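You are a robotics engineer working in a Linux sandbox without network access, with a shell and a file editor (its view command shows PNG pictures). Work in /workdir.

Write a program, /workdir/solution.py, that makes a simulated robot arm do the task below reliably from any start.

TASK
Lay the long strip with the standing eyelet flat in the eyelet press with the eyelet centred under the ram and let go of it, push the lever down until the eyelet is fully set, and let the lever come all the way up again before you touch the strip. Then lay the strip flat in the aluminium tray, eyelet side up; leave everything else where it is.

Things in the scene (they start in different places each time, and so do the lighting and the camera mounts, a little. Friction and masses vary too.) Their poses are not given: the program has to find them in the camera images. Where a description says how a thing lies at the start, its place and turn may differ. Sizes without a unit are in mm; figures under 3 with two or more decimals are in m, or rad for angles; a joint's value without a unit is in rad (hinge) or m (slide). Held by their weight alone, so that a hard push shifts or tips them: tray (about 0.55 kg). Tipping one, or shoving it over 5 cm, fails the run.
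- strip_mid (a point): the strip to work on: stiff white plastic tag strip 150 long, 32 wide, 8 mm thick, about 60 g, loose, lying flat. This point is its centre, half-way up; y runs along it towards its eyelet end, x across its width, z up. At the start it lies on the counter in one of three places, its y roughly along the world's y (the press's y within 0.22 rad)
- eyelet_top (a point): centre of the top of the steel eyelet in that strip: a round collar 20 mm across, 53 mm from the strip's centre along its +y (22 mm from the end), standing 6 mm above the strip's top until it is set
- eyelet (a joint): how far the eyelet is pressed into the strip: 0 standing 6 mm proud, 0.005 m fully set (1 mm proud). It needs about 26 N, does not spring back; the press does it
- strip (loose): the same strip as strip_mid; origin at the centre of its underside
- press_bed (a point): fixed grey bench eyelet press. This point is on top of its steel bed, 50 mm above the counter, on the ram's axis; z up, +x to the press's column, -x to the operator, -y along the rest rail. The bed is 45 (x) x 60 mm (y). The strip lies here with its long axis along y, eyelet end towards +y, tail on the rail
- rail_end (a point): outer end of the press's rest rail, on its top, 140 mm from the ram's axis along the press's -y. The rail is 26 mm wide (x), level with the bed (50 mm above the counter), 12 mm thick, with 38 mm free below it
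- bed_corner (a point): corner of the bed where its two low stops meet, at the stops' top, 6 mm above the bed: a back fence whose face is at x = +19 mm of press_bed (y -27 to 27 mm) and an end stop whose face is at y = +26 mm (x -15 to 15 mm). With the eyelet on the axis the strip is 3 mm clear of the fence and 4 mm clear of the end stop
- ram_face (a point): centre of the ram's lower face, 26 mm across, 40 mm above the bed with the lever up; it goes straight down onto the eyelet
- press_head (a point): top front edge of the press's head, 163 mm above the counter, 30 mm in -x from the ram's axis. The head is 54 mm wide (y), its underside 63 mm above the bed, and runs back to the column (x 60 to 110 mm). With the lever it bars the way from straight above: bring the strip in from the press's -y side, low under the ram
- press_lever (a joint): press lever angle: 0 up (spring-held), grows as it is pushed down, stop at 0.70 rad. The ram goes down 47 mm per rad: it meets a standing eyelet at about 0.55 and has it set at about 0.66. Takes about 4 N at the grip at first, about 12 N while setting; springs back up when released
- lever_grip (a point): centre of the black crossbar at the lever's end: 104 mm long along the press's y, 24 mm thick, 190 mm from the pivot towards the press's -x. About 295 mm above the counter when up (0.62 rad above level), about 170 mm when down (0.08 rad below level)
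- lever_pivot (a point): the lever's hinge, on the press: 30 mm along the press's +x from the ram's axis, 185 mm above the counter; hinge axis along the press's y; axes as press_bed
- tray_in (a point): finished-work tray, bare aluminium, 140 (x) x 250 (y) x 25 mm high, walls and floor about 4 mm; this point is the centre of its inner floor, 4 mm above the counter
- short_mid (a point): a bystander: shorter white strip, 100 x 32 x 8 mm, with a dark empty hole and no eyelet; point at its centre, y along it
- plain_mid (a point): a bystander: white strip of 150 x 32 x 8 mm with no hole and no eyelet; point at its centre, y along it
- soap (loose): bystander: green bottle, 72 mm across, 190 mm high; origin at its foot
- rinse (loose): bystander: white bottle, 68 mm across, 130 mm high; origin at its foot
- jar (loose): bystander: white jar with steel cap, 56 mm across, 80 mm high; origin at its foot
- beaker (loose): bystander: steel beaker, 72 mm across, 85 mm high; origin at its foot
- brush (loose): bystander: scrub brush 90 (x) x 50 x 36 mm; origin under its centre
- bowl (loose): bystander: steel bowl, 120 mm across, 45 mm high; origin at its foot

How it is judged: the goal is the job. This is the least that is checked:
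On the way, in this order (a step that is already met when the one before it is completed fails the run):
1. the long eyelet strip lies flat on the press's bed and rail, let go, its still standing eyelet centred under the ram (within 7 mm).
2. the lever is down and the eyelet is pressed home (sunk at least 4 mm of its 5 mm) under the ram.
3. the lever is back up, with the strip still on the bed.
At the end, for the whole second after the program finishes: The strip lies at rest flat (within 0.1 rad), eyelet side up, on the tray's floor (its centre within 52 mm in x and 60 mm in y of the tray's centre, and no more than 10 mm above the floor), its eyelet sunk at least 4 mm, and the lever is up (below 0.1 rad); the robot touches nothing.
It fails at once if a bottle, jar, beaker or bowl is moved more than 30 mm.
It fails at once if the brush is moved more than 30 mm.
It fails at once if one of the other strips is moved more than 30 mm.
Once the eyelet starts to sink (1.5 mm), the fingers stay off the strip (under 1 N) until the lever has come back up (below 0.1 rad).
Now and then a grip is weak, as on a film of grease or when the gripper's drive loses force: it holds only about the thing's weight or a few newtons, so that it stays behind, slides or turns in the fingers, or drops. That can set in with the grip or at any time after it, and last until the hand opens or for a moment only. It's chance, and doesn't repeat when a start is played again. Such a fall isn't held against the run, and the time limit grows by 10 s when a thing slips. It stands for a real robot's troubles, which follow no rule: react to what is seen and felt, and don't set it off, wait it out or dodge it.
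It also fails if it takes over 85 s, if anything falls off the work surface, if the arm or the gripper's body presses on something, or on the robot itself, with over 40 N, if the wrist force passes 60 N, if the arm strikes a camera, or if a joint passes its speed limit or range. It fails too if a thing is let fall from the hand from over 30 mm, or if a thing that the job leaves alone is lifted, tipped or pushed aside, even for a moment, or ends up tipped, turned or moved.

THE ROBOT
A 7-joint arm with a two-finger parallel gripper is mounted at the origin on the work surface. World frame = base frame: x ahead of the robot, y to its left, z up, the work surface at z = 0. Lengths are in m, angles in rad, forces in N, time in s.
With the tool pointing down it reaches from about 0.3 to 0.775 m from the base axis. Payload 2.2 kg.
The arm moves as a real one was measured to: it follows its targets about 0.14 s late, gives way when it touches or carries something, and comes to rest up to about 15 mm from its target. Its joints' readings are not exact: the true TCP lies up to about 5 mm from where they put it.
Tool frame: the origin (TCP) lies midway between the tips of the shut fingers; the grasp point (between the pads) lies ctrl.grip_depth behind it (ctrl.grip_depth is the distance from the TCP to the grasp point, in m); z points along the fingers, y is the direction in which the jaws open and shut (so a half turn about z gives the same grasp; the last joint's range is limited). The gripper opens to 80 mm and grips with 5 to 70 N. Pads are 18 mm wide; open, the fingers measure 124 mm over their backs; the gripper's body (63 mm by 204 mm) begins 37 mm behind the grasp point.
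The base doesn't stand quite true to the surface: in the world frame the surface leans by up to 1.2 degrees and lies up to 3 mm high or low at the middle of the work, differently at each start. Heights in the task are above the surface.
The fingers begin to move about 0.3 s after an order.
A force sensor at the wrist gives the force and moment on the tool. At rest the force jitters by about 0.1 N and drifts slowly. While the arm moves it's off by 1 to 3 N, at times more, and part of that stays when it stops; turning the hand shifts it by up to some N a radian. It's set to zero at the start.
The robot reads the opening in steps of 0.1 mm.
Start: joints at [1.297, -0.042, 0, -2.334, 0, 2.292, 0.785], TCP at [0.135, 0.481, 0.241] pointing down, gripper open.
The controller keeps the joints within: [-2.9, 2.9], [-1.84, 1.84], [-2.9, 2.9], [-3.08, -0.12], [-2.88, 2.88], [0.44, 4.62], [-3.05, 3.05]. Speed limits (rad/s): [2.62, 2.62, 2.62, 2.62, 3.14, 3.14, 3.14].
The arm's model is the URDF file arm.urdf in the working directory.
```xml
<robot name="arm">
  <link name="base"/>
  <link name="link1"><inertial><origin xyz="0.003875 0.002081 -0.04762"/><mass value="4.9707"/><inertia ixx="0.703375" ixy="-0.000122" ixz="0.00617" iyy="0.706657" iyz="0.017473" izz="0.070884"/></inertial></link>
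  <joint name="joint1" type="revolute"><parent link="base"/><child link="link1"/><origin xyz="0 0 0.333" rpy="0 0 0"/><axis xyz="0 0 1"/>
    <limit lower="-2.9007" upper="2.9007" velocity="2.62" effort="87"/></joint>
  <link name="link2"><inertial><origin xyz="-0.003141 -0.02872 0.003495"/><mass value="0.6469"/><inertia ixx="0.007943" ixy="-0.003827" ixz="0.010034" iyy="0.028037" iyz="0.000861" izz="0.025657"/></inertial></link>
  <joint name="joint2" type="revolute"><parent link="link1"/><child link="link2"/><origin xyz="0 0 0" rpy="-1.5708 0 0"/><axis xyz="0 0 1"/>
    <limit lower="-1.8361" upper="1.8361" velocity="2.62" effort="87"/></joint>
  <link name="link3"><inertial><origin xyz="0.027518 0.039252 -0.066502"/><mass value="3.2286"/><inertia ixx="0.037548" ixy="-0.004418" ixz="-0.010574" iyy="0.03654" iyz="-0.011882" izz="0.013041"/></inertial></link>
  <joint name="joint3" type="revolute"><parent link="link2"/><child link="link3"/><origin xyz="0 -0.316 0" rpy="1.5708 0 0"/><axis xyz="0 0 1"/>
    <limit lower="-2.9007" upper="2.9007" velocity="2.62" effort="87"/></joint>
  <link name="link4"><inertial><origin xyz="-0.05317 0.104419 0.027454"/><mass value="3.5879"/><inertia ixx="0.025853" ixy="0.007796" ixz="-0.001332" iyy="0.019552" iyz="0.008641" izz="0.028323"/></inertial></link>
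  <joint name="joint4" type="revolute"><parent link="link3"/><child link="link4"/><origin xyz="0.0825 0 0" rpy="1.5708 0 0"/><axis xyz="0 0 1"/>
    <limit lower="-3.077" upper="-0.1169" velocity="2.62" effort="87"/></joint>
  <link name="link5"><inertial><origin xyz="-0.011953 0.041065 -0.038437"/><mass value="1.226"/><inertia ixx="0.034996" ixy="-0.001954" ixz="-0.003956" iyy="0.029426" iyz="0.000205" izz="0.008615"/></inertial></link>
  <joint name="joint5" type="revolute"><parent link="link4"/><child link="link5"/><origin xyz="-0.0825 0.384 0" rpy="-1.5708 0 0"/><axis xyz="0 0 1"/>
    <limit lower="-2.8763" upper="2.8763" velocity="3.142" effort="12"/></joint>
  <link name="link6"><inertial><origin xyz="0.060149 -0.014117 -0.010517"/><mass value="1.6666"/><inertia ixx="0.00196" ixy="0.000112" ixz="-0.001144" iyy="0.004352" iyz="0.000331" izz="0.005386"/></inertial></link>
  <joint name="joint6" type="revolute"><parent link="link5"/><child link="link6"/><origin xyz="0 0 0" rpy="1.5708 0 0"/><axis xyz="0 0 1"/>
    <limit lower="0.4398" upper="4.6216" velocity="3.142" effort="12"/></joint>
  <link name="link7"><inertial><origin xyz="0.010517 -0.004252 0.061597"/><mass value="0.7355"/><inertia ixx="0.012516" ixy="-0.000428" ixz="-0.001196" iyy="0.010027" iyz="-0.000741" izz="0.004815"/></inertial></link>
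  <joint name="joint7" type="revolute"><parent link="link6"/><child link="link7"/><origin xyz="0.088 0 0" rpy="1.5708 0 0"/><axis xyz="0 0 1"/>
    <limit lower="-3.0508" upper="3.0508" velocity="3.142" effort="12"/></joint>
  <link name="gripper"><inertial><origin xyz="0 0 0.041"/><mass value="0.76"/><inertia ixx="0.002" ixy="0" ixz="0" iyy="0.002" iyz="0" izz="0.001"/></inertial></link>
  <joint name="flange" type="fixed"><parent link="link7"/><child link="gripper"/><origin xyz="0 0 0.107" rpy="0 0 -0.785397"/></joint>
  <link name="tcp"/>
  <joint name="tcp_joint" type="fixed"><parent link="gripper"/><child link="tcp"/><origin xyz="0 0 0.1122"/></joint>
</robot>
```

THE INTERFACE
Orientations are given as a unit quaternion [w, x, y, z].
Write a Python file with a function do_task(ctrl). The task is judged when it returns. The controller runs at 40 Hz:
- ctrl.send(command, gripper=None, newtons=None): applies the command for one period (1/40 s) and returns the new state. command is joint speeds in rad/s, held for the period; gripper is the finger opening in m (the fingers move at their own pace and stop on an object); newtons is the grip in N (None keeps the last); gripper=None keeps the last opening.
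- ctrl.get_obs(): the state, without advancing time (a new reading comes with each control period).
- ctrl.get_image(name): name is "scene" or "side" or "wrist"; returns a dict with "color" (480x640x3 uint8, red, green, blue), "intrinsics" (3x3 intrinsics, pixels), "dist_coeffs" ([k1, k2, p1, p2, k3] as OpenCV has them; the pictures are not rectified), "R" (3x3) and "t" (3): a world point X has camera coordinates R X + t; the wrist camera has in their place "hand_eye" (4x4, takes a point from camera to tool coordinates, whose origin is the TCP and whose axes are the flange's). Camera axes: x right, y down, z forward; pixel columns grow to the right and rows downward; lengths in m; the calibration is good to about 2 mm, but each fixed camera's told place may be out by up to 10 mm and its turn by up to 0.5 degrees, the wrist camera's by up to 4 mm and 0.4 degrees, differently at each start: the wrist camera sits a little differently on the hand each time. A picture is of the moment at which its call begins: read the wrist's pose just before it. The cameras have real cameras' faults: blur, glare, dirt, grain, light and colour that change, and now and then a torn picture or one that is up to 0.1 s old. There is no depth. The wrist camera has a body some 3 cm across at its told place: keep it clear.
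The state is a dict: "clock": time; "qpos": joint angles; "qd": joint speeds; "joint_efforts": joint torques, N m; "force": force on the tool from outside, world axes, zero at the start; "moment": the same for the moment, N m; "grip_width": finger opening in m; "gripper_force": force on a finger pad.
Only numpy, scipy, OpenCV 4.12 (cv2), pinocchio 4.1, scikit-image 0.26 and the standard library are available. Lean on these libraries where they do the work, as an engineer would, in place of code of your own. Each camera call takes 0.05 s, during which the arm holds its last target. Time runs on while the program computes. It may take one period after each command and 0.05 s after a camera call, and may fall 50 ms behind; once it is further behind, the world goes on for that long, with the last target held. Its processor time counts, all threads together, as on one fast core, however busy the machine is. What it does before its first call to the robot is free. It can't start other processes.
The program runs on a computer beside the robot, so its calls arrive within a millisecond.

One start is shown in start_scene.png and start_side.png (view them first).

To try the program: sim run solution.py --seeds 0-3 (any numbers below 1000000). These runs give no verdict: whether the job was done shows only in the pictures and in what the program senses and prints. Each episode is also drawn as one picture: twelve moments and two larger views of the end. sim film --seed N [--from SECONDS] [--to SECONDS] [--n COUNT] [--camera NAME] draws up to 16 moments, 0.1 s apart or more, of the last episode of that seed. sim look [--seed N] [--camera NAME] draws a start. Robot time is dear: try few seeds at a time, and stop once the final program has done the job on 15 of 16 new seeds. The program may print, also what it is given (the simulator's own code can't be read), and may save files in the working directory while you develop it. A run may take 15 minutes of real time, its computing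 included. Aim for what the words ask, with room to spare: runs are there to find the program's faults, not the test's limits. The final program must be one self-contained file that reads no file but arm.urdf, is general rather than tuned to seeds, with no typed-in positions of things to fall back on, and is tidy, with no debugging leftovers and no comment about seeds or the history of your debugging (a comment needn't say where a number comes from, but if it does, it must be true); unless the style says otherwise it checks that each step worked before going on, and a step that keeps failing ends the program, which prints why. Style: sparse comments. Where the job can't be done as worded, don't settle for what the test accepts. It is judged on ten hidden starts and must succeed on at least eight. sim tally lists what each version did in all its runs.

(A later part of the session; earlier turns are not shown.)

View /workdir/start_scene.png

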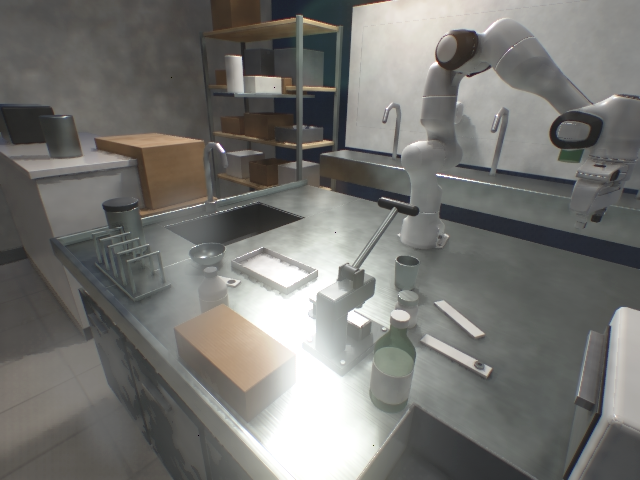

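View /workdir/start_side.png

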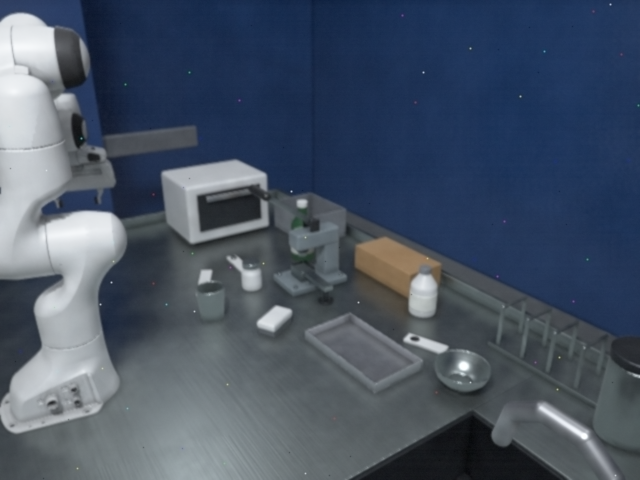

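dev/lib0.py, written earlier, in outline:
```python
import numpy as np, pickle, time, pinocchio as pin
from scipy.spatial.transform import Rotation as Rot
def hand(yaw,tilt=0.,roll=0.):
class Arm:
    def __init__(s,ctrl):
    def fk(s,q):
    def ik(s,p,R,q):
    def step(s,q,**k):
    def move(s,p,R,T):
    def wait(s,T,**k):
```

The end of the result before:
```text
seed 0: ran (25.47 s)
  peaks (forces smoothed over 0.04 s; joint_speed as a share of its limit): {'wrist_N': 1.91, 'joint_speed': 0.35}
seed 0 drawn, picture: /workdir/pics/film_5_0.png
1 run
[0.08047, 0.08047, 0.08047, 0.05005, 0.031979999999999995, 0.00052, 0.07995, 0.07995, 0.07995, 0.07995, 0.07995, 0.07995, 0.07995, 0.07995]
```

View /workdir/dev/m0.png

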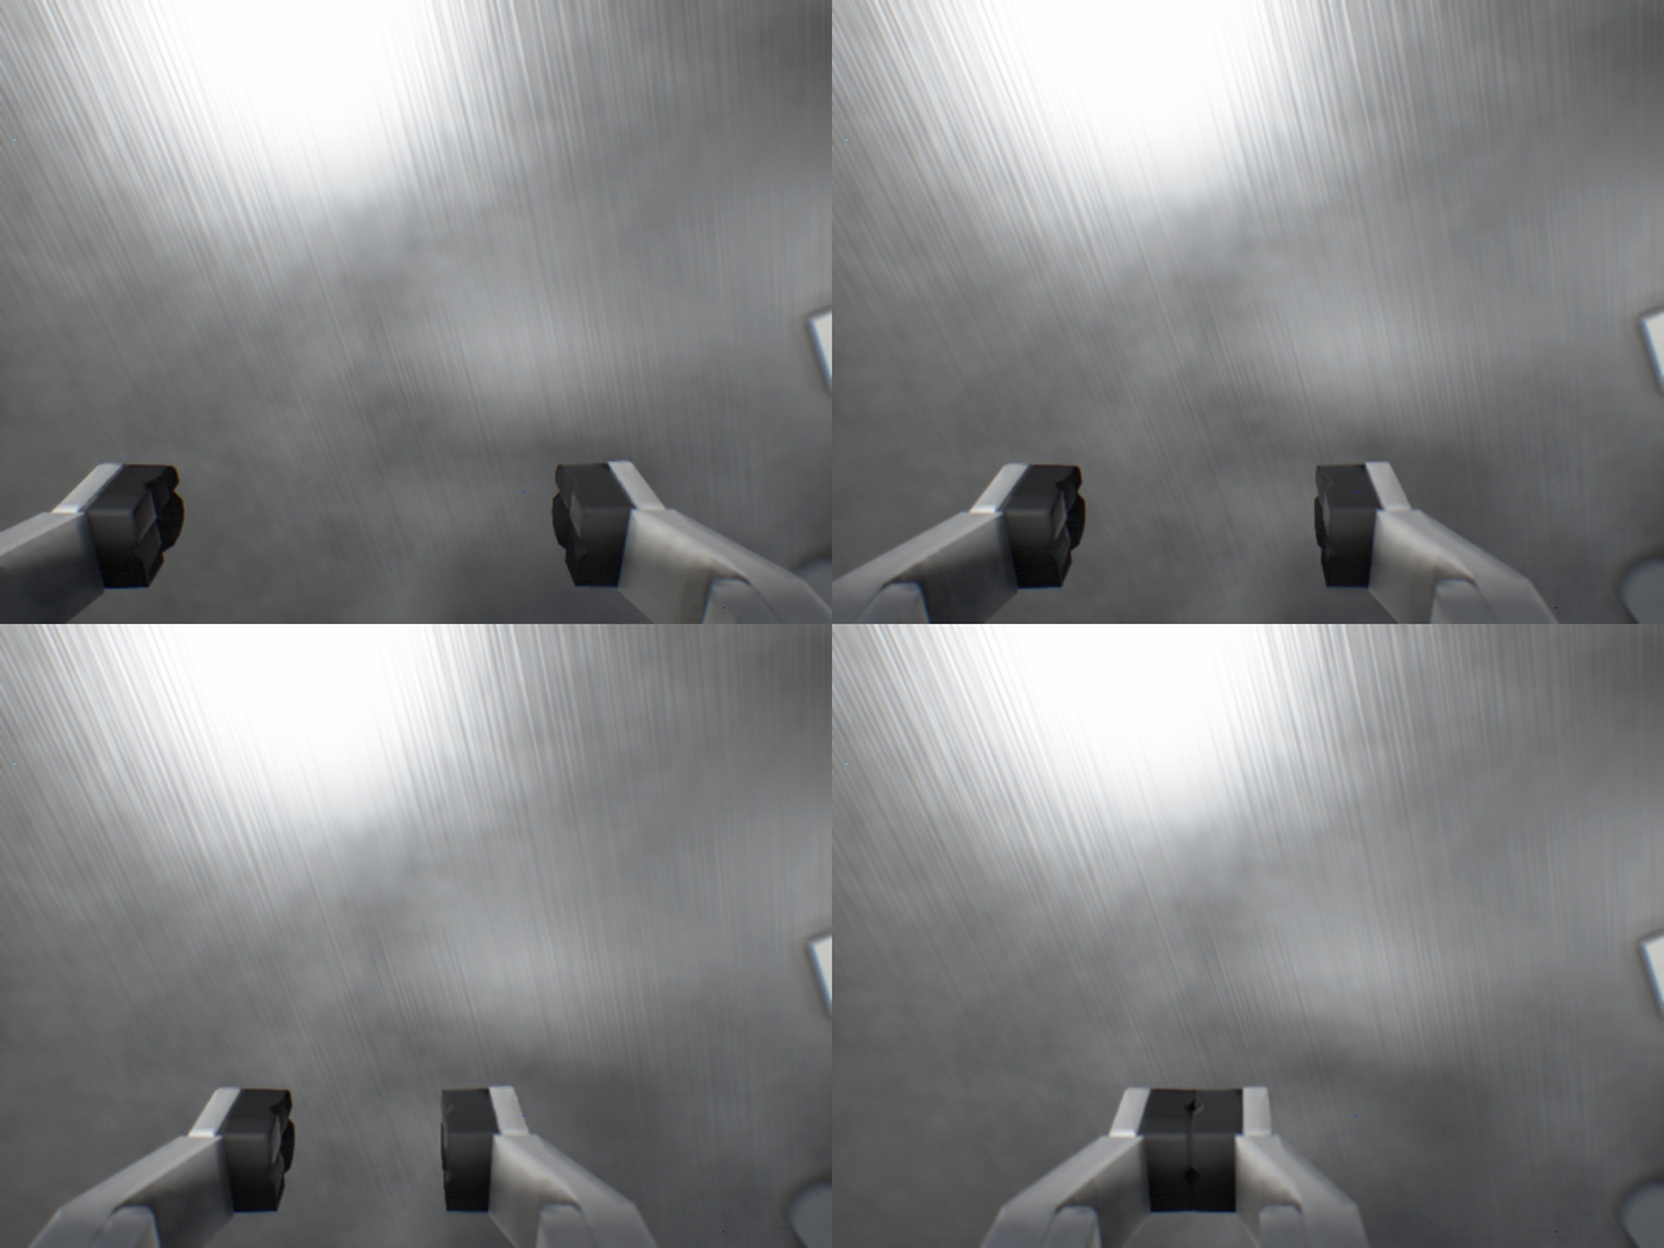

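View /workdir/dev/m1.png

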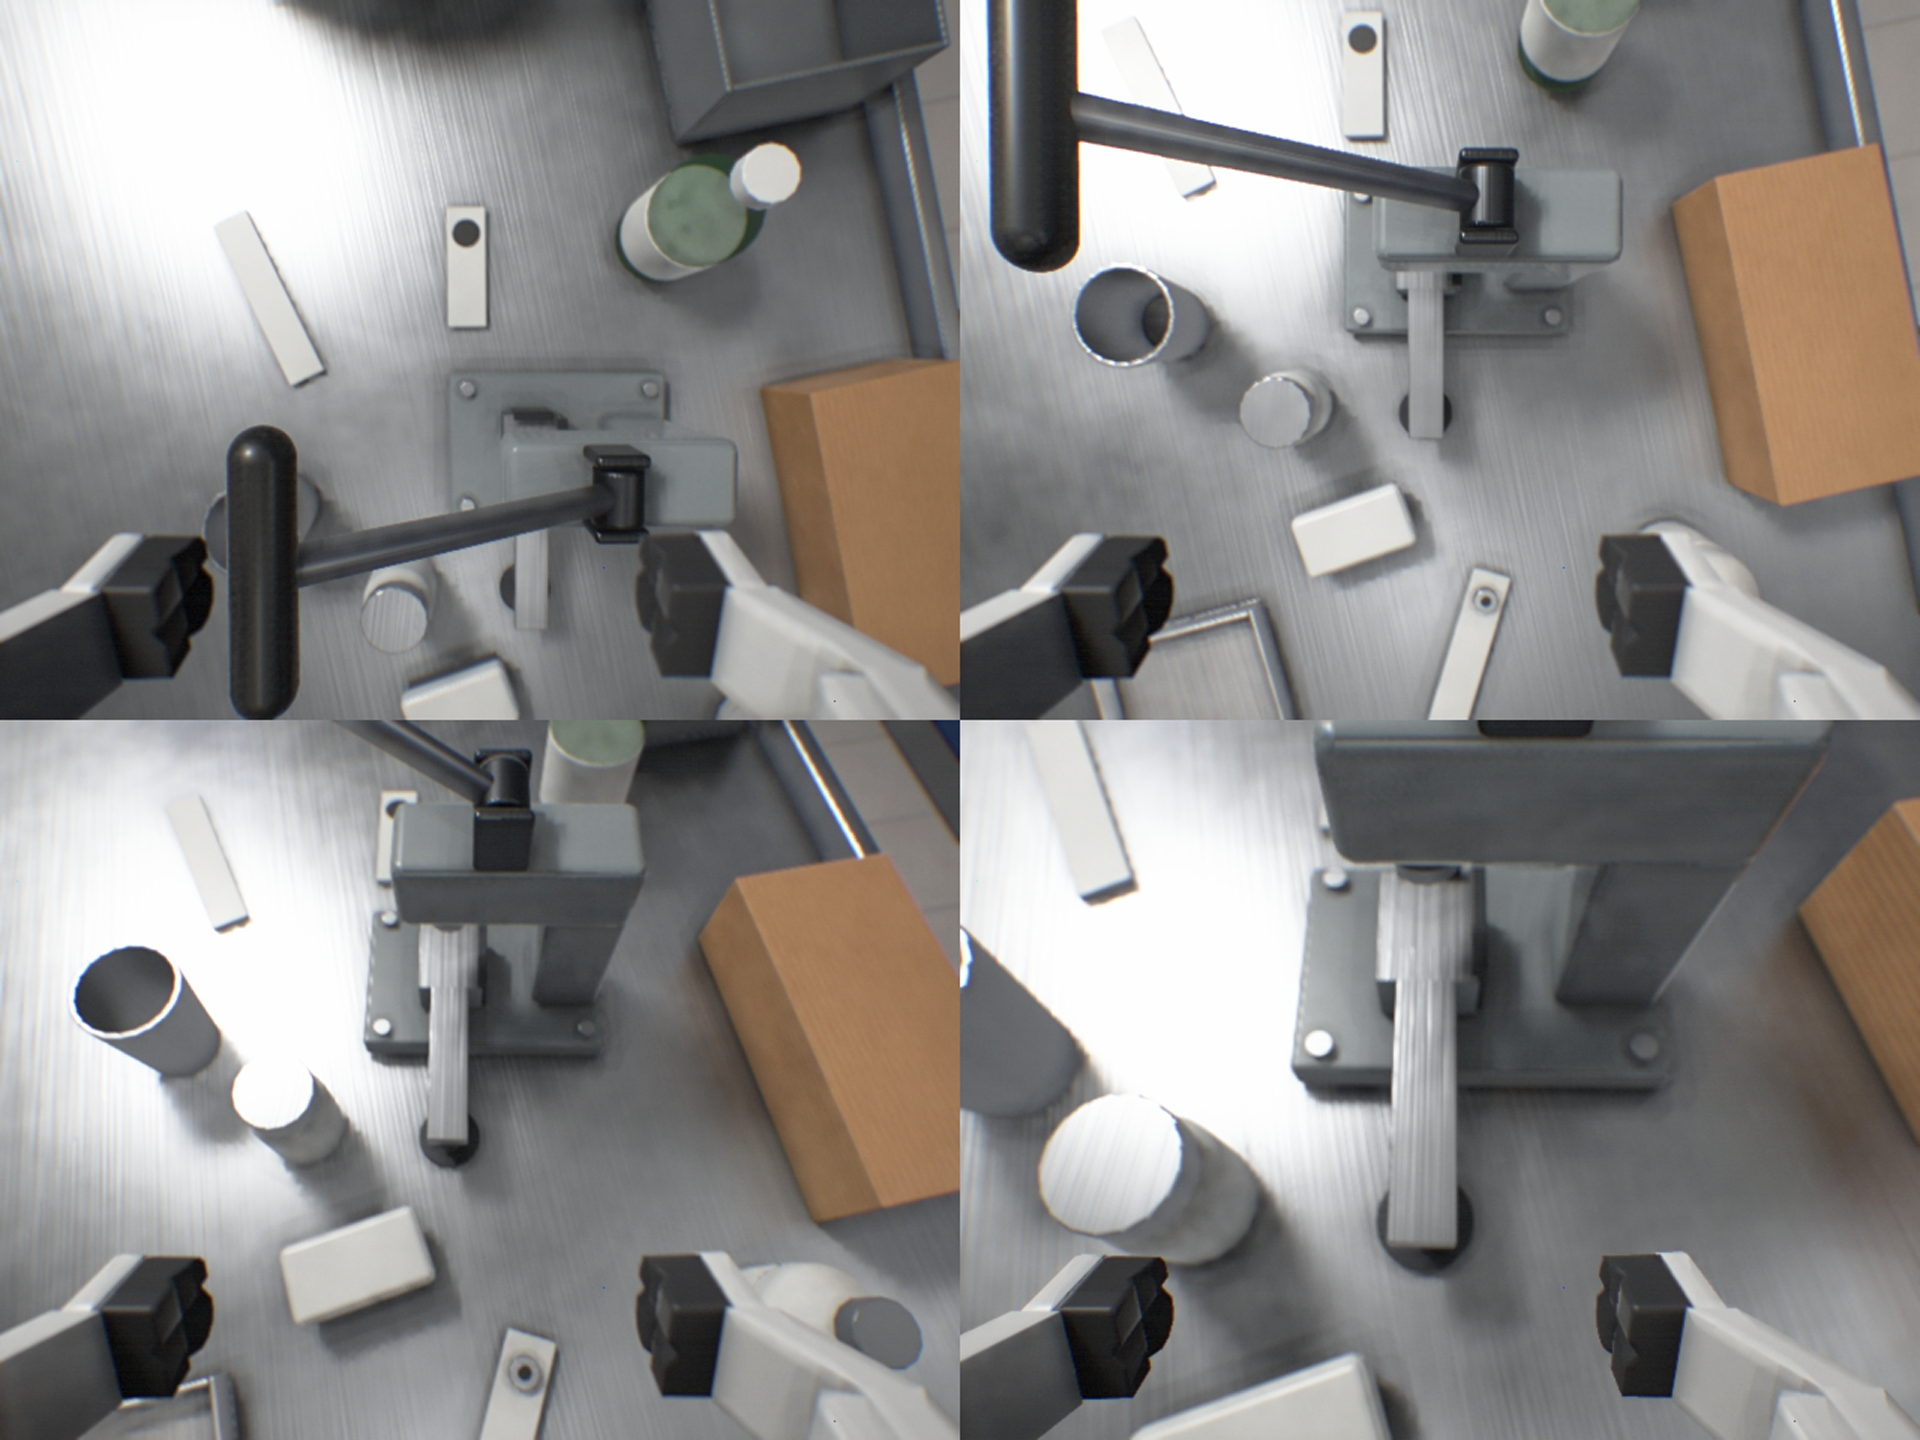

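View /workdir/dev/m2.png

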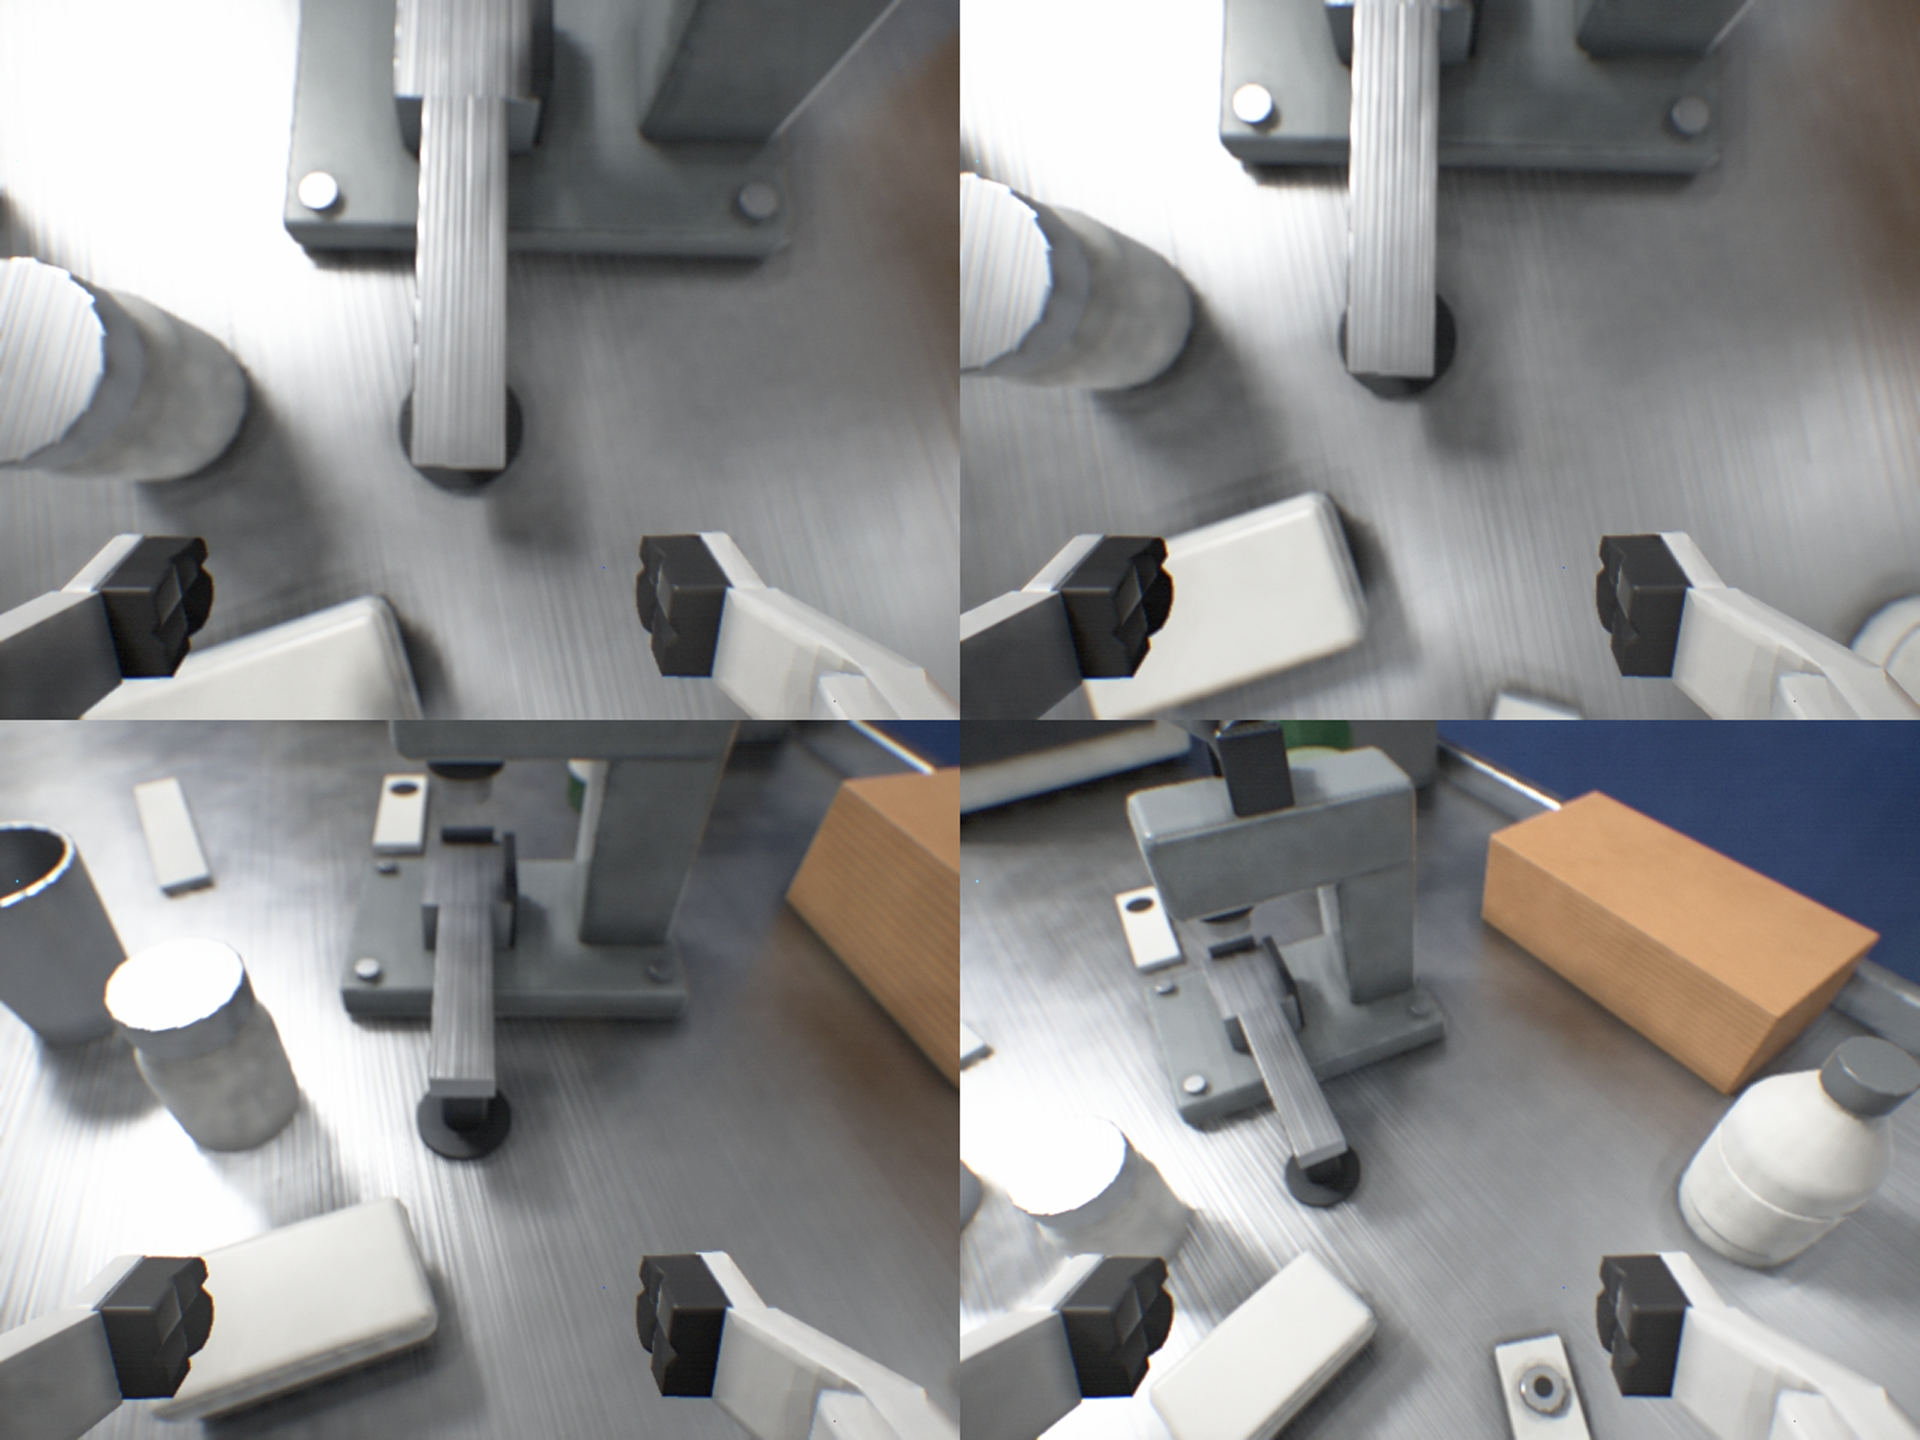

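```bash
cd /workdir; cat > dev/id.py <<'E'
import sys;sys.path.insert(0,'dev')
from lib0 import *
np.set_printoptions(precision=3,suppress=True,linewidth=200)
sh,L=pickle.load(open('dev/data/p2.pkl','rb'))
m=pin.buildModelFromUrdf('arm.urdf');d=m.createData();f=m.getFrameId('tcp')
t=L[:,0];qc=L[:,1:8];q=L[:,8:15];qd=L[:,21:28];tau=L[:,28:35]
print(np.std(np.diff(q[:60],axis=0),0)*1e3, np.std(qd[:60],0),np.std(tau[:60],0))
for lag in (0,0.5,1,1.5,2,3):
  A=[];b=[]
  qcl=np.array([np.interp(t-lag*DT,t,qc[:,j]) for j in range(7)]).T
  for i in range(len(t)):
    J=pin.computeFrameJacobian(m,d,q[i],f,pin.LOCAL_WORLD_ALIGNED);g=pin.computeGeneralizedGravity(m,d,q[i])
    J=J.copy();J[:3]-=np.cross(J[3:].T,pin.updateFramePlacement(m,d,f).rotation[:,2]*.1122).T if 1 else 0
    e=qcl[i]-q[i]
    A.append(np.c_[np.diag(e),-np.diag(qd[i]),J[:3].T@J[:3]@e,J[3:].T@J[3:]@e,-J[:3].T@J[:3]@qd[i],-J[3:].T@J[3:]@qd[i],np.eye(7)]);b.append(tau[i]-g)
  A=np.vstack(A);b=np.hstack(b);x=np.linalg.lstsq(A,b,rcond=None)[0];print(lag,x,np.std((A@x-b).reshape(-1,7),0))
for i in range(190,290,4):print(t[i].round(2),tau[i]-pin.computeGeneralizedGravity(m,d,q[i]),qd[i])
for r in L[0:150:2]:print(r[0].round(2),r[-2:],end=';')
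E
python3 dev/id.py
```

```text
[0.003 0.003 0.003 0.002 0.002 0.003 0.003] [0.001 0.001 0.001 0.001 0.001 0.001 0.001] [0.012 0.013 0.015 0.012 0.013 0.013 0.013]
0 [ 33.959  27.237  49.816  25.39   33.378  22.699   9.357   4.805   5.371   7.118   5.665   3.573   2.481   1.087 334.456  14.174  36.155   2.123  -0.251  -0.324  -0.344   0.132  -0.023   0.071
  -0.091] [0.156 0.169 0.191 0.147 0.099 0.09  0.039]
0.5 [ 35.981  27.905  51.772  25.94   33.948  24.048   9.425   4.792   5.572   6.701   5.836   3.243   2.391   1.013 368.852  15.151  36.26    2.092  -0.272  -0.279  -0.336   0.098  -0.032   0.071
  -0.095] [0.129 0.125 0.146 0.101 0.052 0.069 0.027]
1 [ 38.098  28.394  53.166  26.03   34.129  25.297   9.404   4.741   5.742   6.141   5.932   2.844   2.25    0.924 407.314  16.062  36.099   2.027  -0.298  -0.231  -0.332   0.06   -0.041   0.07
  -0.099] [0.116 0.108 0.12  0.07  0.026 0.061 0.024]
1.5 [ 40.058  28.902  53.717  25.752  33.932  26.188   9.303   4.597   5.841   5.432   5.898   2.384   2.024   0.818 442.064  16.789  34.707   1.917  -0.324  -0.188  -0.332   0.027  -0.048   0.068
  -0.102] [0.13  0.137 0.134 0.087 0.056 0.07  0.031]
2 [ 41.978  29.224  53.619  24.94   33.446  26.904   9.147   4.393   5.887   4.621   5.778   1.894   1.752   0.706 477.783  17.389  32.688   1.777  -0.353  -0.145  -0.337  -0.006  -0.053   0.066
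  -0.104] [0.175 0.199 0.183 0.139 0.098 0.091 0.042]
3 [ 44.941  29.692  51.976  22.332  32.188  27.523   8.859   3.713   5.69    2.871   5.22    0.911   1.076   0.474 529.4    17.891  25.02    1.4    -0.406  -0.087  -0.357  -0.051  -0.059   0.06
  -0.106] [0.3   0.35  0.305 0.261 0.163 0.134 0.063]
5.08 [-1.265 -2.651 -1.295  0.01  -0.333  0.453 -0.439] [-0.393 -0.105 -0.707 -0.154 -0.     0.357 -0.868]
5.18 [-0.137 -1.56  -0.093 -0.052  1.058  0.381 -0.405] [-0.359  0.006 -0.778 -0.026 -0.002  0.338 -0.927]
5.28 [ 0.505  0.859  0.699  0.975  1.229  0.323 -0.411] [-0.285  0.032 -0.797  0.002  0.276  0.312 -0.983]
5.38 [ 1.091  2.151  1.53   1.942  1.158  0.394 -0.373] [-0.224  0.178 -0.761  0.143  0.487  0.203 -0.995]
5.48 [ 1.502  2.416  2.232  1.901  1.065  0.387 -0.363] [-0.18   0.372 -0.656  0.33   0.609  0.066 -0.931]
5.58 [ 1.724  1.831  2.514  1.472  0.994  0.152 -0.333] [-0.165  0.507 -0.493  0.433  0.62   0.002 -0.781]
5.68 [ 1.676  0.775  2.268  1.173  0.961 -0.353 -0.289] [-0.149  0.53  -0.3    0.423  0.509 -0.001 -0.559]
5.78 [ 1.218 -0.399  1.513  1.197  0.939 -0.633 -0.301] [-0.106  0.443 -0.137  0.334  0.321 -0.004 -0.315]
5.88 [ 0.334 -1.305  0.397  1.471  1.021 -0.553 -0.336] [-0.047  0.29  -0.03   0.211  0.139 -0.021 -0.106]
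5.98 [-0.565 -1.473 -0.563  1.655  1.061 -0.505 -0.408] [ 0.     0.143  0.003  0.11   0.034 -0.021 -0.   ]
6.08 [-0.565 -1.084 -0.593  1.714  1.074 -0.469 -0.359] [ 0.     0.045 -0.002  0.044  0.008 -0.016  0.   ]
6.18 [-0.528 -0.569 -0.51   1.599  1.061 -0.474 -0.373] [-0.001  0.003 -0.003  0.02  -0.003 -0.011 -0.   ]
6.28 [-0.554 -0.558 -0.512  1.579  1.06  -0.471 -0.363] [ 0.    -0.002  0.     0.009  0.001 -0.009  0.002]
6.42 [-0.675 -0.581 -0.69   1.617  1.037 -0.454 -0.37 ] [-0.    -0.001  0.001 -0.001 -0.001 -0.    -0.001]
6.52 [-1.897 -0.751 -1.833  1.393  0.955 -0.43  -0.444] [-0.006 -0.    -0.015 -0.002 -0.003 -0.008 -0.033]
6.62 [-3.24  -0.913 -3.095  0.934  0.892 -0.44  -0.409] [-0.056 -0.001 -0.078 -0.     0.    -0.041 -0.147]
6.72 [-3.724 -0.863 -3.557  0.399  0.963 -0.434 -0.444] [-0.143  0.001 -0.167 -0.    -0.002 -0.087 -0.31 ]
6.82 [-3.121 -0.421 -2.928 -0.02   1.118 -0.456 -0.441] [-0.232  0.006 -0.25   0.002  0.036 -0.125 -0.482]
6.92 [-1.716  0.214 -1.589 -0.024  1.095 -0.485 -0.4  ] [-0.299  0.033 -0.293  0.     0.103 -0.145 -0.601]
7.02 [-0.064  0.731  0.001  0.481  1.091 -0.549 -0.367] [-0.314  0.062 -0.285 -0.003  0.144 -0.137 -0.621]
7.12 [ 1.309  1.009  1.241  1.161  1.101 -0.533 -0.321] [-0.275  0.078 -0.222  0.001  0.15  -0.108 -0.528]
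7.22 [ 2.018  0.975  1.803  1.793  1.058 -0.555 -0.317] [-0.188  0.074 -0.129 -0.001  0.111 -0.064 -0.347]
7.32 [ 1.685  0.759  1.422  2.001  1.042 -0.518 -0.331] [-0.08   0.052 -0.042  0.008  0.052 -0.025 -0.144]
7.42 [ 0.478  0.464  0.319  1.828  1.062 -0.486 -0.401] [-0.     0.038  0.003  0.021  0.01  -0.004 -0.004]
7.52 [ 0.295  0.136  0.154  1.669  1.047 -0.484 -0.385] [-0.002  0.045 -0.001  0.032  0.007 -0.008 -0.002]
0.18 [0.08 0.  ];0.22 [0.08 0.  ];0.28 [0.08 0.  ];0.32 [0.08 0.  ];0.38 [0.08 0.  ];0.42 [0.08 0.  ];0.48 [0.08 0.  ];0.52 [0.076 0.   ];0.57 [0.072 0.   ];0.62 [0.067 0.   ];0.68 [0.062 0.   ];0.72 [0.057 0.   ];0.78 [0.053 0.   ];0.82 [0.051 0.   ];0.88 [0.05 0.  ];0.92 [0.05 0.  ];0.98 [0.05 0.  ];1.02 [0.05 0.  ];1.12 [0.05 0.  ];1.18 [0.05 0.  ];1.23 [0.05 0.  ];1.27 [0.05 0.  ];1.32 [0.05 0.  ];1.38 [0.05 0.  ];1.42 [0.049 0.   ];1.48 [0.046 0.   ];1.52 [0.042 0.   ];1.58 [0.037 0.   ];1.62 [0.034 0.   ];1.68 [0.033 0.   ];1.72 [0.032 0.   ];1.78 [0.032 0.   ];1.82 [0.032 0.   ];1.88 [0.032 0.   ];1.92 [0.032 0.   ];1.98 [0.032 0.   ];2.08 [0.032 0.   ];2.12 [0.032 0.   ];2.17 [0.032 0.   ];2.22 [0.032 0.   ];2.28 [0.032 0.   ];2.33 [0.032 0.   ];2.38 [0.031 0.   ];2.42 [0.028 0.   ];2.48 [0.024 0.   ];2.52 [0.019 0.   ];2.58 [0.014 0.   ];2.62 [0.009 0.   ];2.68 [0.004 0.   ];2.72 [0.001 0.   ];2.78 [0.001 0.   ];2.82 [0.001 0.   ];2.88 [0.001 0.   ];2.92 [0.001 0.   ];3.02 [0.001 0.   ];3.08 [0.001 0.   ];3.12 [0.001 0.   ];3.18 [0.001 0.   ];3.22 [0.001 0.   ];3.28 [0.001 0.   ];3.32 [0.001 0.   ];3.38 [0.005 0.   ];3.42 [0.009 0.   ];3.48 [0.014 0.   ];3.52 [0.019 0.   ];3.58 [0.024 0.   ];3.62 [0.029 0.   ];3.68 [0.034 0.   ];3.72 [0.039 0.   ];3.78 [0.044 0.   ];3.82 [0.049 0.   ];3.88 [0.054 0.   ];3.92 [0.059 0.   ];3.98 [0.064 0.   ];4.03 [0.069 0.   ];
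```

```bash
cd /workdir; cat > dev/id2.py <<'E'
import sys;sys.path.insert(0,'dev')
from lib0 import *
np.set_printoptions(precision=3,suppress=True,linewidth=200)
sh,L=pickle.load(open('dev/data/p2.pkl','rb'))
m=pin.buildModelFromUrdf('arm.urdf');d=m.createData();f=m.getFrameId('tcp')
t=L[:,0];qc=L[:,1:8];q=L[:,8:15];qd=L[:,21:28];tau=L[:,28:35]
qdd=np.gradient(qd,t,axis=0)
r=np.array([tau[i]-pin.rnea(m,d,q[i],qd[i],qdd[i]) for i in range(len(t))])
g=np.array([pin.computeGeneralizedGravity(m,d,q[i]).copy() for i in range(len(t))])
for j in range(7):
    k=np.abs(qd[:,j])>.02;s=np.sign(qd[k,j])
    A=np.c_[s,qd[k,j],qdd[k,j],np.ones(k.sum()),s*np.abs(g[k,j])];x=np.linalg.lstsq(A,r[k,j],rcond=None)[0];print(j,x,np.std(A@x-r[k,j]))
    A=A[:,:4];x=np.linalg.lstsq(A,r[k,j],rcond=None)[0];print('   ',x,np.std(A@x-r[k,j]))
    print('   ',[ (lo,round(float(np.mean((r[:,j]-x[3]-x[2]*qdd[:,j])[kk]*np.sign(qd[kk,j]))),2)) for lo,hi in [(.004,.01),(.01,.02),(.02,.05),(.05,.1),(.1,.3),(.3,2)] for kk in [(abs(qd[:,j])>lo)&(abs(qd[:,j])<hi)] if kk.any()])
for i in range(len(t)-200,len(t),4):print(t[i].round(2),(qc[i]-q[i])*1e3,qd[i])
E
python3 dev/id2.py
```

```text
0 [ 0.684  0.211  0.171 -0.203  0.   ] 0.21040442168884071
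    [ 0.684  0.211  0.171 -0.203] 0.21040442168884074
    [(0.004, 0.6), (0.01, 0.69), (0.02, 0.75), (0.05, 0.66), (0.1, 0.71), (0.3, 0.78)]
1 [ 1.405 -0.117  0.285 -1.18   0.002] 0.11222826268700226
    [ 1.471 -0.112  0.286 -1.181] 0.11289169929798333
    [(0.004, 1.23), (0.01, 1.39), (0.02, 1.44), (0.05, 1.46), (0.1, 1.48), (0.3, 1.41)]
2 [ 0.085 -1.065  0.101 -0.804  0.084] 0.2126717935211491
    [ 0.732 -1.446  0.072 -0.625] 0.36668354695327415
    [(0.004, 0.73), (0.01, 0.64), (0.02, 0.64), (0.05, 0.63), (0.1, 0.52), (0.3, -0.28)]
3 [0.554 0.297 0.146 0.546 0.013] 0.19371861679060456
    [0.822 0.287 0.141 0.55 ] 0.1957805775454992
    [(0.004, 0.84), (0.01, 0.9), (0.02, 0.9), (0.05, 0.84), (0.1, 0.79), (0.3, 0.97)]
4 [ 1.102 -0.056  0.03  -0.028 -0.031] 0.030508727506075247
    [ 1.079 -0.056  0.031 -0.032] 0.0308124422127077
    [(0.004, 1.02), (0.01, 1.07), (0.02, 1.06), (0.05, 1.09), (0.1, 1.07), (0.3, 1.04)]
5 [ 0.482 -0.048  0.045  0.031  0.006] 0.02468876044810771
    [ 0.491 -0.052  0.045  0.029] 0.025000327966768467
    [(0.004, 0.49), (0.01, 0.5), (0.02, 0.48), (0.05, 0.49), (0.1, 0.48), (0.3, 0.46)]
6 [ 0.387 -0.002  0.037  0.001  0.064] 0.0151584562147247
    [ 0.388 -0.002  0.037  0.001] 0.015166020731827263
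    [(0.004, 0.39), (0.01, 0.39), (0.02, 0.39), (0.05, 0.39), (0.1, 0.39), (0.3, 0.39)]
19.2 [ 16.35   26.542 -23.466  28.041 -27.666 -27.731  22.795] [ 0.014  0.056 -0.021  0.045 -0.066 -0.009  0.001]
19.3 [ 15.248  22.54  -22.059  25.903 -23.291 -27.737  22.743] [-0.001  0.043 -0.004  0.023 -0.017 -0.004  0.001]
19.4 [ 13.221  22.61  -20.024  28.256 -20.519 -29.272  22.561] [ 0.     0.031 -0.002  0.016  0.001 -0.003 -0.001]
19.5 [  9.714  26.061 -17.097  33.004 -16.555 -31.415  22.296] [ 0.001  0.029  0.001  0.031  0.    -0.016 -0.   ]
19.6 [  5.448  30.306 -13.608  37.436 -11.832 -33.019  22.066] [-0.     0.04  -0.001  0.051 -0.    -0.029  0.001]
19.7 [  1.446  32.745 -10.357  39.509  -7.484 -33.456  21.937] [ 0.002  0.051  0.001  0.065 -0.    -0.034  0.001]
19.8 [ -1.372  31.917  -8.075  38.323  -4.474 -32.62   21.89 ] [ 0.001  0.059  0.002  0.067  0.001 -0.032 -0.002]
19.9 [ -2.601  28.089  -7.087  34.45   -3.179 -30.89   21.631] [-0.     0.054 -0.     0.057  0.002 -0.024  0.004]
20.0 [ -2.732  23.36   -6.978  30.126  -3.045 -29.218  21.225] [-0.001  0.042 -0.002  0.035 -0.002 -0.011  0.004]
20.1 [ -2.728  20.217  -6.983  27.704  -3.046 -28.454  21.069] [-0.001  0.021  0.003  0.013  0.    -0.004 -0.002]
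20.2 [ -2.726  18.84   -6.982  26.84   -3.046 -28.244  21.069] [ 0.001  0.007  0.002  0.003 -0.002 -0.001 -0.   ]
20.3 [ -2.015  18.136  -7.048  26.161  -3.277 -27.772  21.6  ] [ 0.    -0.     0.001 -0.001  0.001 -0.001  0.   ]
20.4 [  0.603  16.29   -7.302  24.107  -4.147 -26.154  23.41 ] [ 0.    -0.003 -0.    -0.001 -0.     0.     0.003]
20.5 [  5.117  13.111  -7.722  20.582  -5.643 -23.311  26.193] [ 0.    -0.001 -0.001 -0.001  0.001 -0.001  0.008]
20.6 [ 10.529   9.243  -8.222  16.323  -7.478 -19.827  29.191] [ 0.003 -0.003 -0.    -0.001 -0.002 -0.001  0.014]
20.7 [ 14.453   5.626  -8.662  12.36   -9.204 -16.689  31.017] [ 0.02   0.001  0.002 -0.001 -0.001  0.     0.026]
20.8 [ 15.032   3.088  -8.972   9.587 -10.426 -14.478  30.513] [ 0.037  0.001  0.001  0.001 -0.    -0.     0.035]
20.9 [ 12.919   1.979  -9.099   8.381 -10.956 -13.523  28.304] [ 0.033 -0.001  0.     0.     0.     0.001  0.028]
21.0 [ 10.372   1.866  -9.109   8.26  -11.01  -13.419  26.109] [ 0.019  0.    -0.001  0.002  0.001  0.001  0.015]
21.1 [  9.385   1.865  -9.109   8.254 -11.012 -13.419  25.295] [0.003 0.    0.001 0.001 0.002 0.    0.004]
21.2 [  9.369   1.868  -9.112   8.261 -11.015 -13.419  25.272] [-0.     0.001 -0.    -0.002 -0.     0.001 -0.002]
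21.3 [  8.91    2.818  -8.552   7.748  -9.976 -12.541  24.384] [-0.002 -0.001 -0.    -0.002  0.001  0.     0.   ]
21.4 [ 7.201  6.316 -6.481  5.908 -6.165 -9.312 21.123] [ 0.     0.001  0.001 -0.001  0.001 -0.001 -0.   ]
21.5 [ 4.211 12.248 -2.837  2.81   0.469 -3.774 15.469] [ 0.     0.008  0.001  0.001  0.001  0.001 -0.001]
21.6 [ 0.5   17.638  1.7   -0.653  8.62   2.884  8.571] [ 0.     0.036  0.002 -0.005  0.001 -0.     0.001]
21.7 [-3.058 19.823  5.702 -2.566 16.328  9.06   2.08 ] [ 0.001  0.06   0.009 -0.019 -0.003 -0.001 -0.001]
21.8 [-5.602 18.046  7.533 -2.666 21.804 13.369 -2.49 ] [ 0.001  0.073  0.015 -0.021  0.002  0.001  0.001]
21.9 [-6.718 13.029  7.272 -2.08  24.073 14.675 -4.487] [-0.002  0.069  0.016 -0.01   0.005  0.014 -0.   ]
22.0 [-6.83   7.371  6.192 -1.733 23.335 13.392 -4.694] [-0.     0.048  0.006  0.002  0.01   0.012 -0.002]
22.1 [-6.834  4.202  5.763 -1.73  22.775 12.51  -4.695] [-0.     0.018 -0.001  0.001  0.002  0.005 -0.   ]
22.2 [-6.832  3.625  5.756 -1.731 22.721 12.332 -4.694] [-0.002  0.002  0.     0.     0.002  0.002  0.001]
22.3 [-7.157  2.752  5.    -2.873 22.056 12.274 -5.774] [-0.    -0.001  0.001 -0.001 -0.001 -0.     0.002]
22.4 [-8.276 -0.445  2.21  -7.006 19.62  12.553 -9.739] [-0.002  0.002  0.    -0.001 -0.003  0.004  0.001]
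22.5 [ -9.069  -5.87   -2.613 -13.422  15.402  12.799 -16.595] [-0.027 -0.     0.002 -0.012 -0.     0.008  0.001]
22.6 [ -7.788 -12.323  -8.402 -19.479  10.264  12.565 -24.882] [-0.051 -0.001 -0.008 -0.03  -0.001  0.012 -0.009]
22.7 [ -5.289 -18.212 -11.483 -23.074   5.441  12.504 -28.384] [-0.053 -0.002 -0.045 -0.047  0.002  0.003 -0.072]
22.8 [ -2.58  -22.267  -9.981 -23.493   2.045  12.899 -25.33 ] [-0.045 -0.    -0.06  -0.045 -0.001 -0.002 -0.092]
22.9 [  0.437 -24.006  -6.408 -21.633   0.567  13.068 -19.539] [-0.034 -0.001 -0.044 -0.033 -0.     0.002 -0.068]
23.0 [  2.755 -24.184  -3.576 -19.409   0.416  13.085 -14.956] [-0.015 -0.001 -0.017 -0.014  0.    -0.001 -0.027]
23.1 [  3.25  -24.181  -2.86  -18.589   0.417  13.086 -13.834] [ 0.001  0.001  0.003 -0.004  0.001  0.     0.   ]
23.2 [  3.245 -24.188  -2.861 -18.583   0.418  13.083 -13.837] [ 0.002 -0.001 -0.001  0.001  0.002  0.    -0.   ]
23.3 [  4.075 -25.76   -3.839 -17.962  -1.301  11.845 -12.412] [-0.004 -0.002 -0.002  0.001 -0.001  0.001 -0.   ]
23.4 [  7.099 -31.539  -7.385 -15.641  -7.599   7.253  -7.172] [-0.    -0.001  0.001 -0.001 -0.002  0.003 -0.   ]
23.5 [ 12.231 -41.094 -13.158 -11.406 -18.414  -0.776   1.871] [ 0.002 -0.012 -0.006 -0.     0.002  0.     0.001]
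23.6 [ 18.302 -49.47  -19.034  -5.969 -31.418 -10.722  12.856] [ 0.001 -0.058 -0.02   0.004 -0.001  0.001  0.   ]
23.7 [ 22.437 -52.387 -21.98   -1.72  -41.179 -20.244  23.122] [ 0.029 -0.103 -0.048  0.019 -0.061 -0.     0.   ]
23.8 [ 22.468 -48.358 -20.86   -0.054 -41.97  -25.844  30.333] [ 0.041 -0.125 -0.057  0.026 -0.081 -0.036 -0.002]
23.9 [ 19.978 -39.296 -17.452  -0.702 -38.003 -24.062  33.315] [ 0.036 -0.114 -0.043  0.02  -0.064 -0.05   0.007]
24.0 [ 17.615 -29.829 -14.6    -1.47  -33.462 -20.64   32.495] [ 0.014 -0.077 -0.018 -0.001 -0.031 -0.022  0.007]
24.1 [ 17.105 -24.802 -13.928  -1.47  -31.525 -18.995  32.057] [ 0.001 -0.026 -0.     0.001 -0.007 -0.009 -0.001]
```

```bash
cd /workdir; cat > dev/armsim.py <<'E'
import numpy as np,pinocchio as pin
class Fake:
    grip_depth=.0088
    def __init__(s,q0=(1.297,-.042,0,-2.334,0,2.292,.785),fs=1.,floor=None):
        s.m=pin.buildModelFromUrdf('arm.urdf');s.d=s.m.createData();s.f=s.m.getFrameId('gripper');s.ft=s.m.getFrameId('tcp')
        s.q=np.array(q0,float);s.v=np.zeros(7);s.qc=s.q.copy();s.prev=s.qc.copy();s.t=0;s.fs=fs;s.floor=floor;s.F=np.zeros(3)
    def get_obs(s):return dict(clock=s.t,qpos=s.q.copy(),qd=s.v+np.random.randn(7)*.001,force=s.F.copy(),moment=np.zeros(3),grip_width=.08,gripper_force=0,joint_efforts=np.zeros(7))
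    def send(s,v,gripper=None,newtons=None):
        new=s.qc+np.array(v)/40;h=.0025
        fr=np.array([.7,1.45,.7,.85,1.07,.49,.39])*s.fs;b=np.array([0,-.6,-.25,.45,0,0,0])
        J=pin.computeFrameJacobian(s.m,s.d,s.q,s.f,pin.LOCAL_WORLD_ALIGNED).copy()
        K=np.diag([40,30,50,25,35,25,10.])+J.T@np.diag([400]*3+[15]*3)@J;D=np.diag([4,6,5,5,3,2,1.])+J.T@np.diag([37]*3+[2]*3)@J
        M=pin.crba(s.m,s.d,s.q).copy();M=np.triu(M)+np.triu(M,1).T+np.diag([.17,.28,.1,.14,.03,.045,.037])
        A=M+h*D;C=pin.nonLinearEffects(s.m,s.d,s.q,s.v).copy()-pin.computeGeneralizedGravity(s.m,s.d,s.q)
        for i in range(10):
            tgt=s.prev+(s.qc-s.prev)*min(1,(i+3)/10)
            tau=K@(tgt-s.q)-b-C
            if s.floor is not None:
                Jt=pin.computeFrameJacobian(s.m,s.d,s.q,s.ft,pin.LOCAL_WORLD_ALIGNED);z=pin.updateFramePlacement(s.m,s.d,s.ft).translation[2]
                s.F=np.array([0,0,max(0,(s.floor-z)*3e4-100*(Jt[2]@s.v)*(z<s.floor))]);tau=tau+Jt[:3].T@s.F
            rhs=M@s.v+h*tau;v=s.v.copy()
            for it in range(8):
                for j in range(7):
                    r=rhs[j]-A[j]@v+A[j,j]*v[j];v[j]=np.sign(r)*max(0,abs(r)-h*fr[j])/A[j,j]
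            s.v=v;s.q=s.q+h*v
        s.prev=s.qc;s.qc=new;s.t+=1/40
        return s.get_obs()
if __name__=='__main__':
    import pickle
    np.set_printoptions(precision=2,suppress=True,linewidth=200)
    sh,L=pickle.load(open('dev/data/p2.pkl','rb'))
    f=Fake(L[0,8:15]);f.qc=L[0,1:8].copy();f.prev=f.qc.copy();E=[]
    for i in range(1,len(L)):
        for k in range(int(round((L[i,0]-L[i-1,0])*40))-1):f.send(np.zeros(7))
        o=f.send((L[i,1:8]-f.qc)*40);E.append(o['qpos']-L[i,8:15])
    print(np.mean(E,0)*1e3,np.std(E,0)*1e3)
    print(L[-200::3,15:18].T)
E
python3 dev/armsim.py
```

```text
[ 0.6  -3.71 -0.29 -1.9  -0.73 -1.17  3.77] [5.06 2.71 4.03 3.74 1.22 2.76 1.9 ]
[[-1.36 -1.18 -1.17 -1.04 -0.81 -0.4  -0.82 -1.35 -1.22 -1.54 -1.06 -0.87 -0.67 -0.79 -0.94 -0.85 -0.97 -0.8  -0.75 -0.62 -0.47 -1.33 -0.76 -1.5  -1.2  -0.68 -0.89 -0.77 -0.98 -1.05 -0.91 -1.23
  -0.55 -1.06 -0.59  0.24 -0.98 -1.44 -0.99 -0.84 -0.82 -0.98 -0.91 -0.63 -0.87 -1.08 -1.31 -1.13 -0.89 -0.07 -1.6  -1.48 -0.81 -0.89 -0.78 -0.8  -0.74 -0.68 -0.13 -0.15 -2.24 -0.59  0.   -0.13
  -1.13 -0.71 -0.6 ]
 [ 0.35  0.26 -0.2   0.17  0.25  0.23  0.82  0.27  0.34 -0.26 -0.27  0.24  0.22  0.32  0.42  0.45  0.35  0.36  0.25  0.09  0.13 -0.12 -0.25 -0.1   0.16  0.18  0.14  0.02  0.35  0.2   0.23  0.53
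   0.41  0.49  1.47  0.23  0.14  0.34  0.34  0.05  0.27  0.26  0.48  0.68  0.51  0.65  0.41  0.05  0.68  1.19  0.32 -0.27 -0.13 -0.2  -0.17 -0.07 -0.07 -0.12  0.29  0.28  0.38  0.97  0.8  -0.42
  -0.15  0.63  0.22]
 [ 3.16  2.33  1.62  1.98  2.28  2.53  2.85  2.79  2.45  1.79  2.69  2.44  2.36  2.66  2.4   2.37  2.48  2.39  2.33  2.1   1.81  2.57  2.96  1.44  2.45  2.32  2.42  2.49  2.46  2.72  2.54  2.53
   2.51  2.41  2.58  2.05  2.7   2.34  2.34  2.22  2.24  2.26  2.14  2.33  2.67  2.9   2.47  3.04  1.77  1.9   2.28  2.26  2.4   2.21  2.42  2.34  2.41  2.11  1.92  1.83  2.07  3.07  2.77  2.27
   2.51  1.28  2.42]]
```

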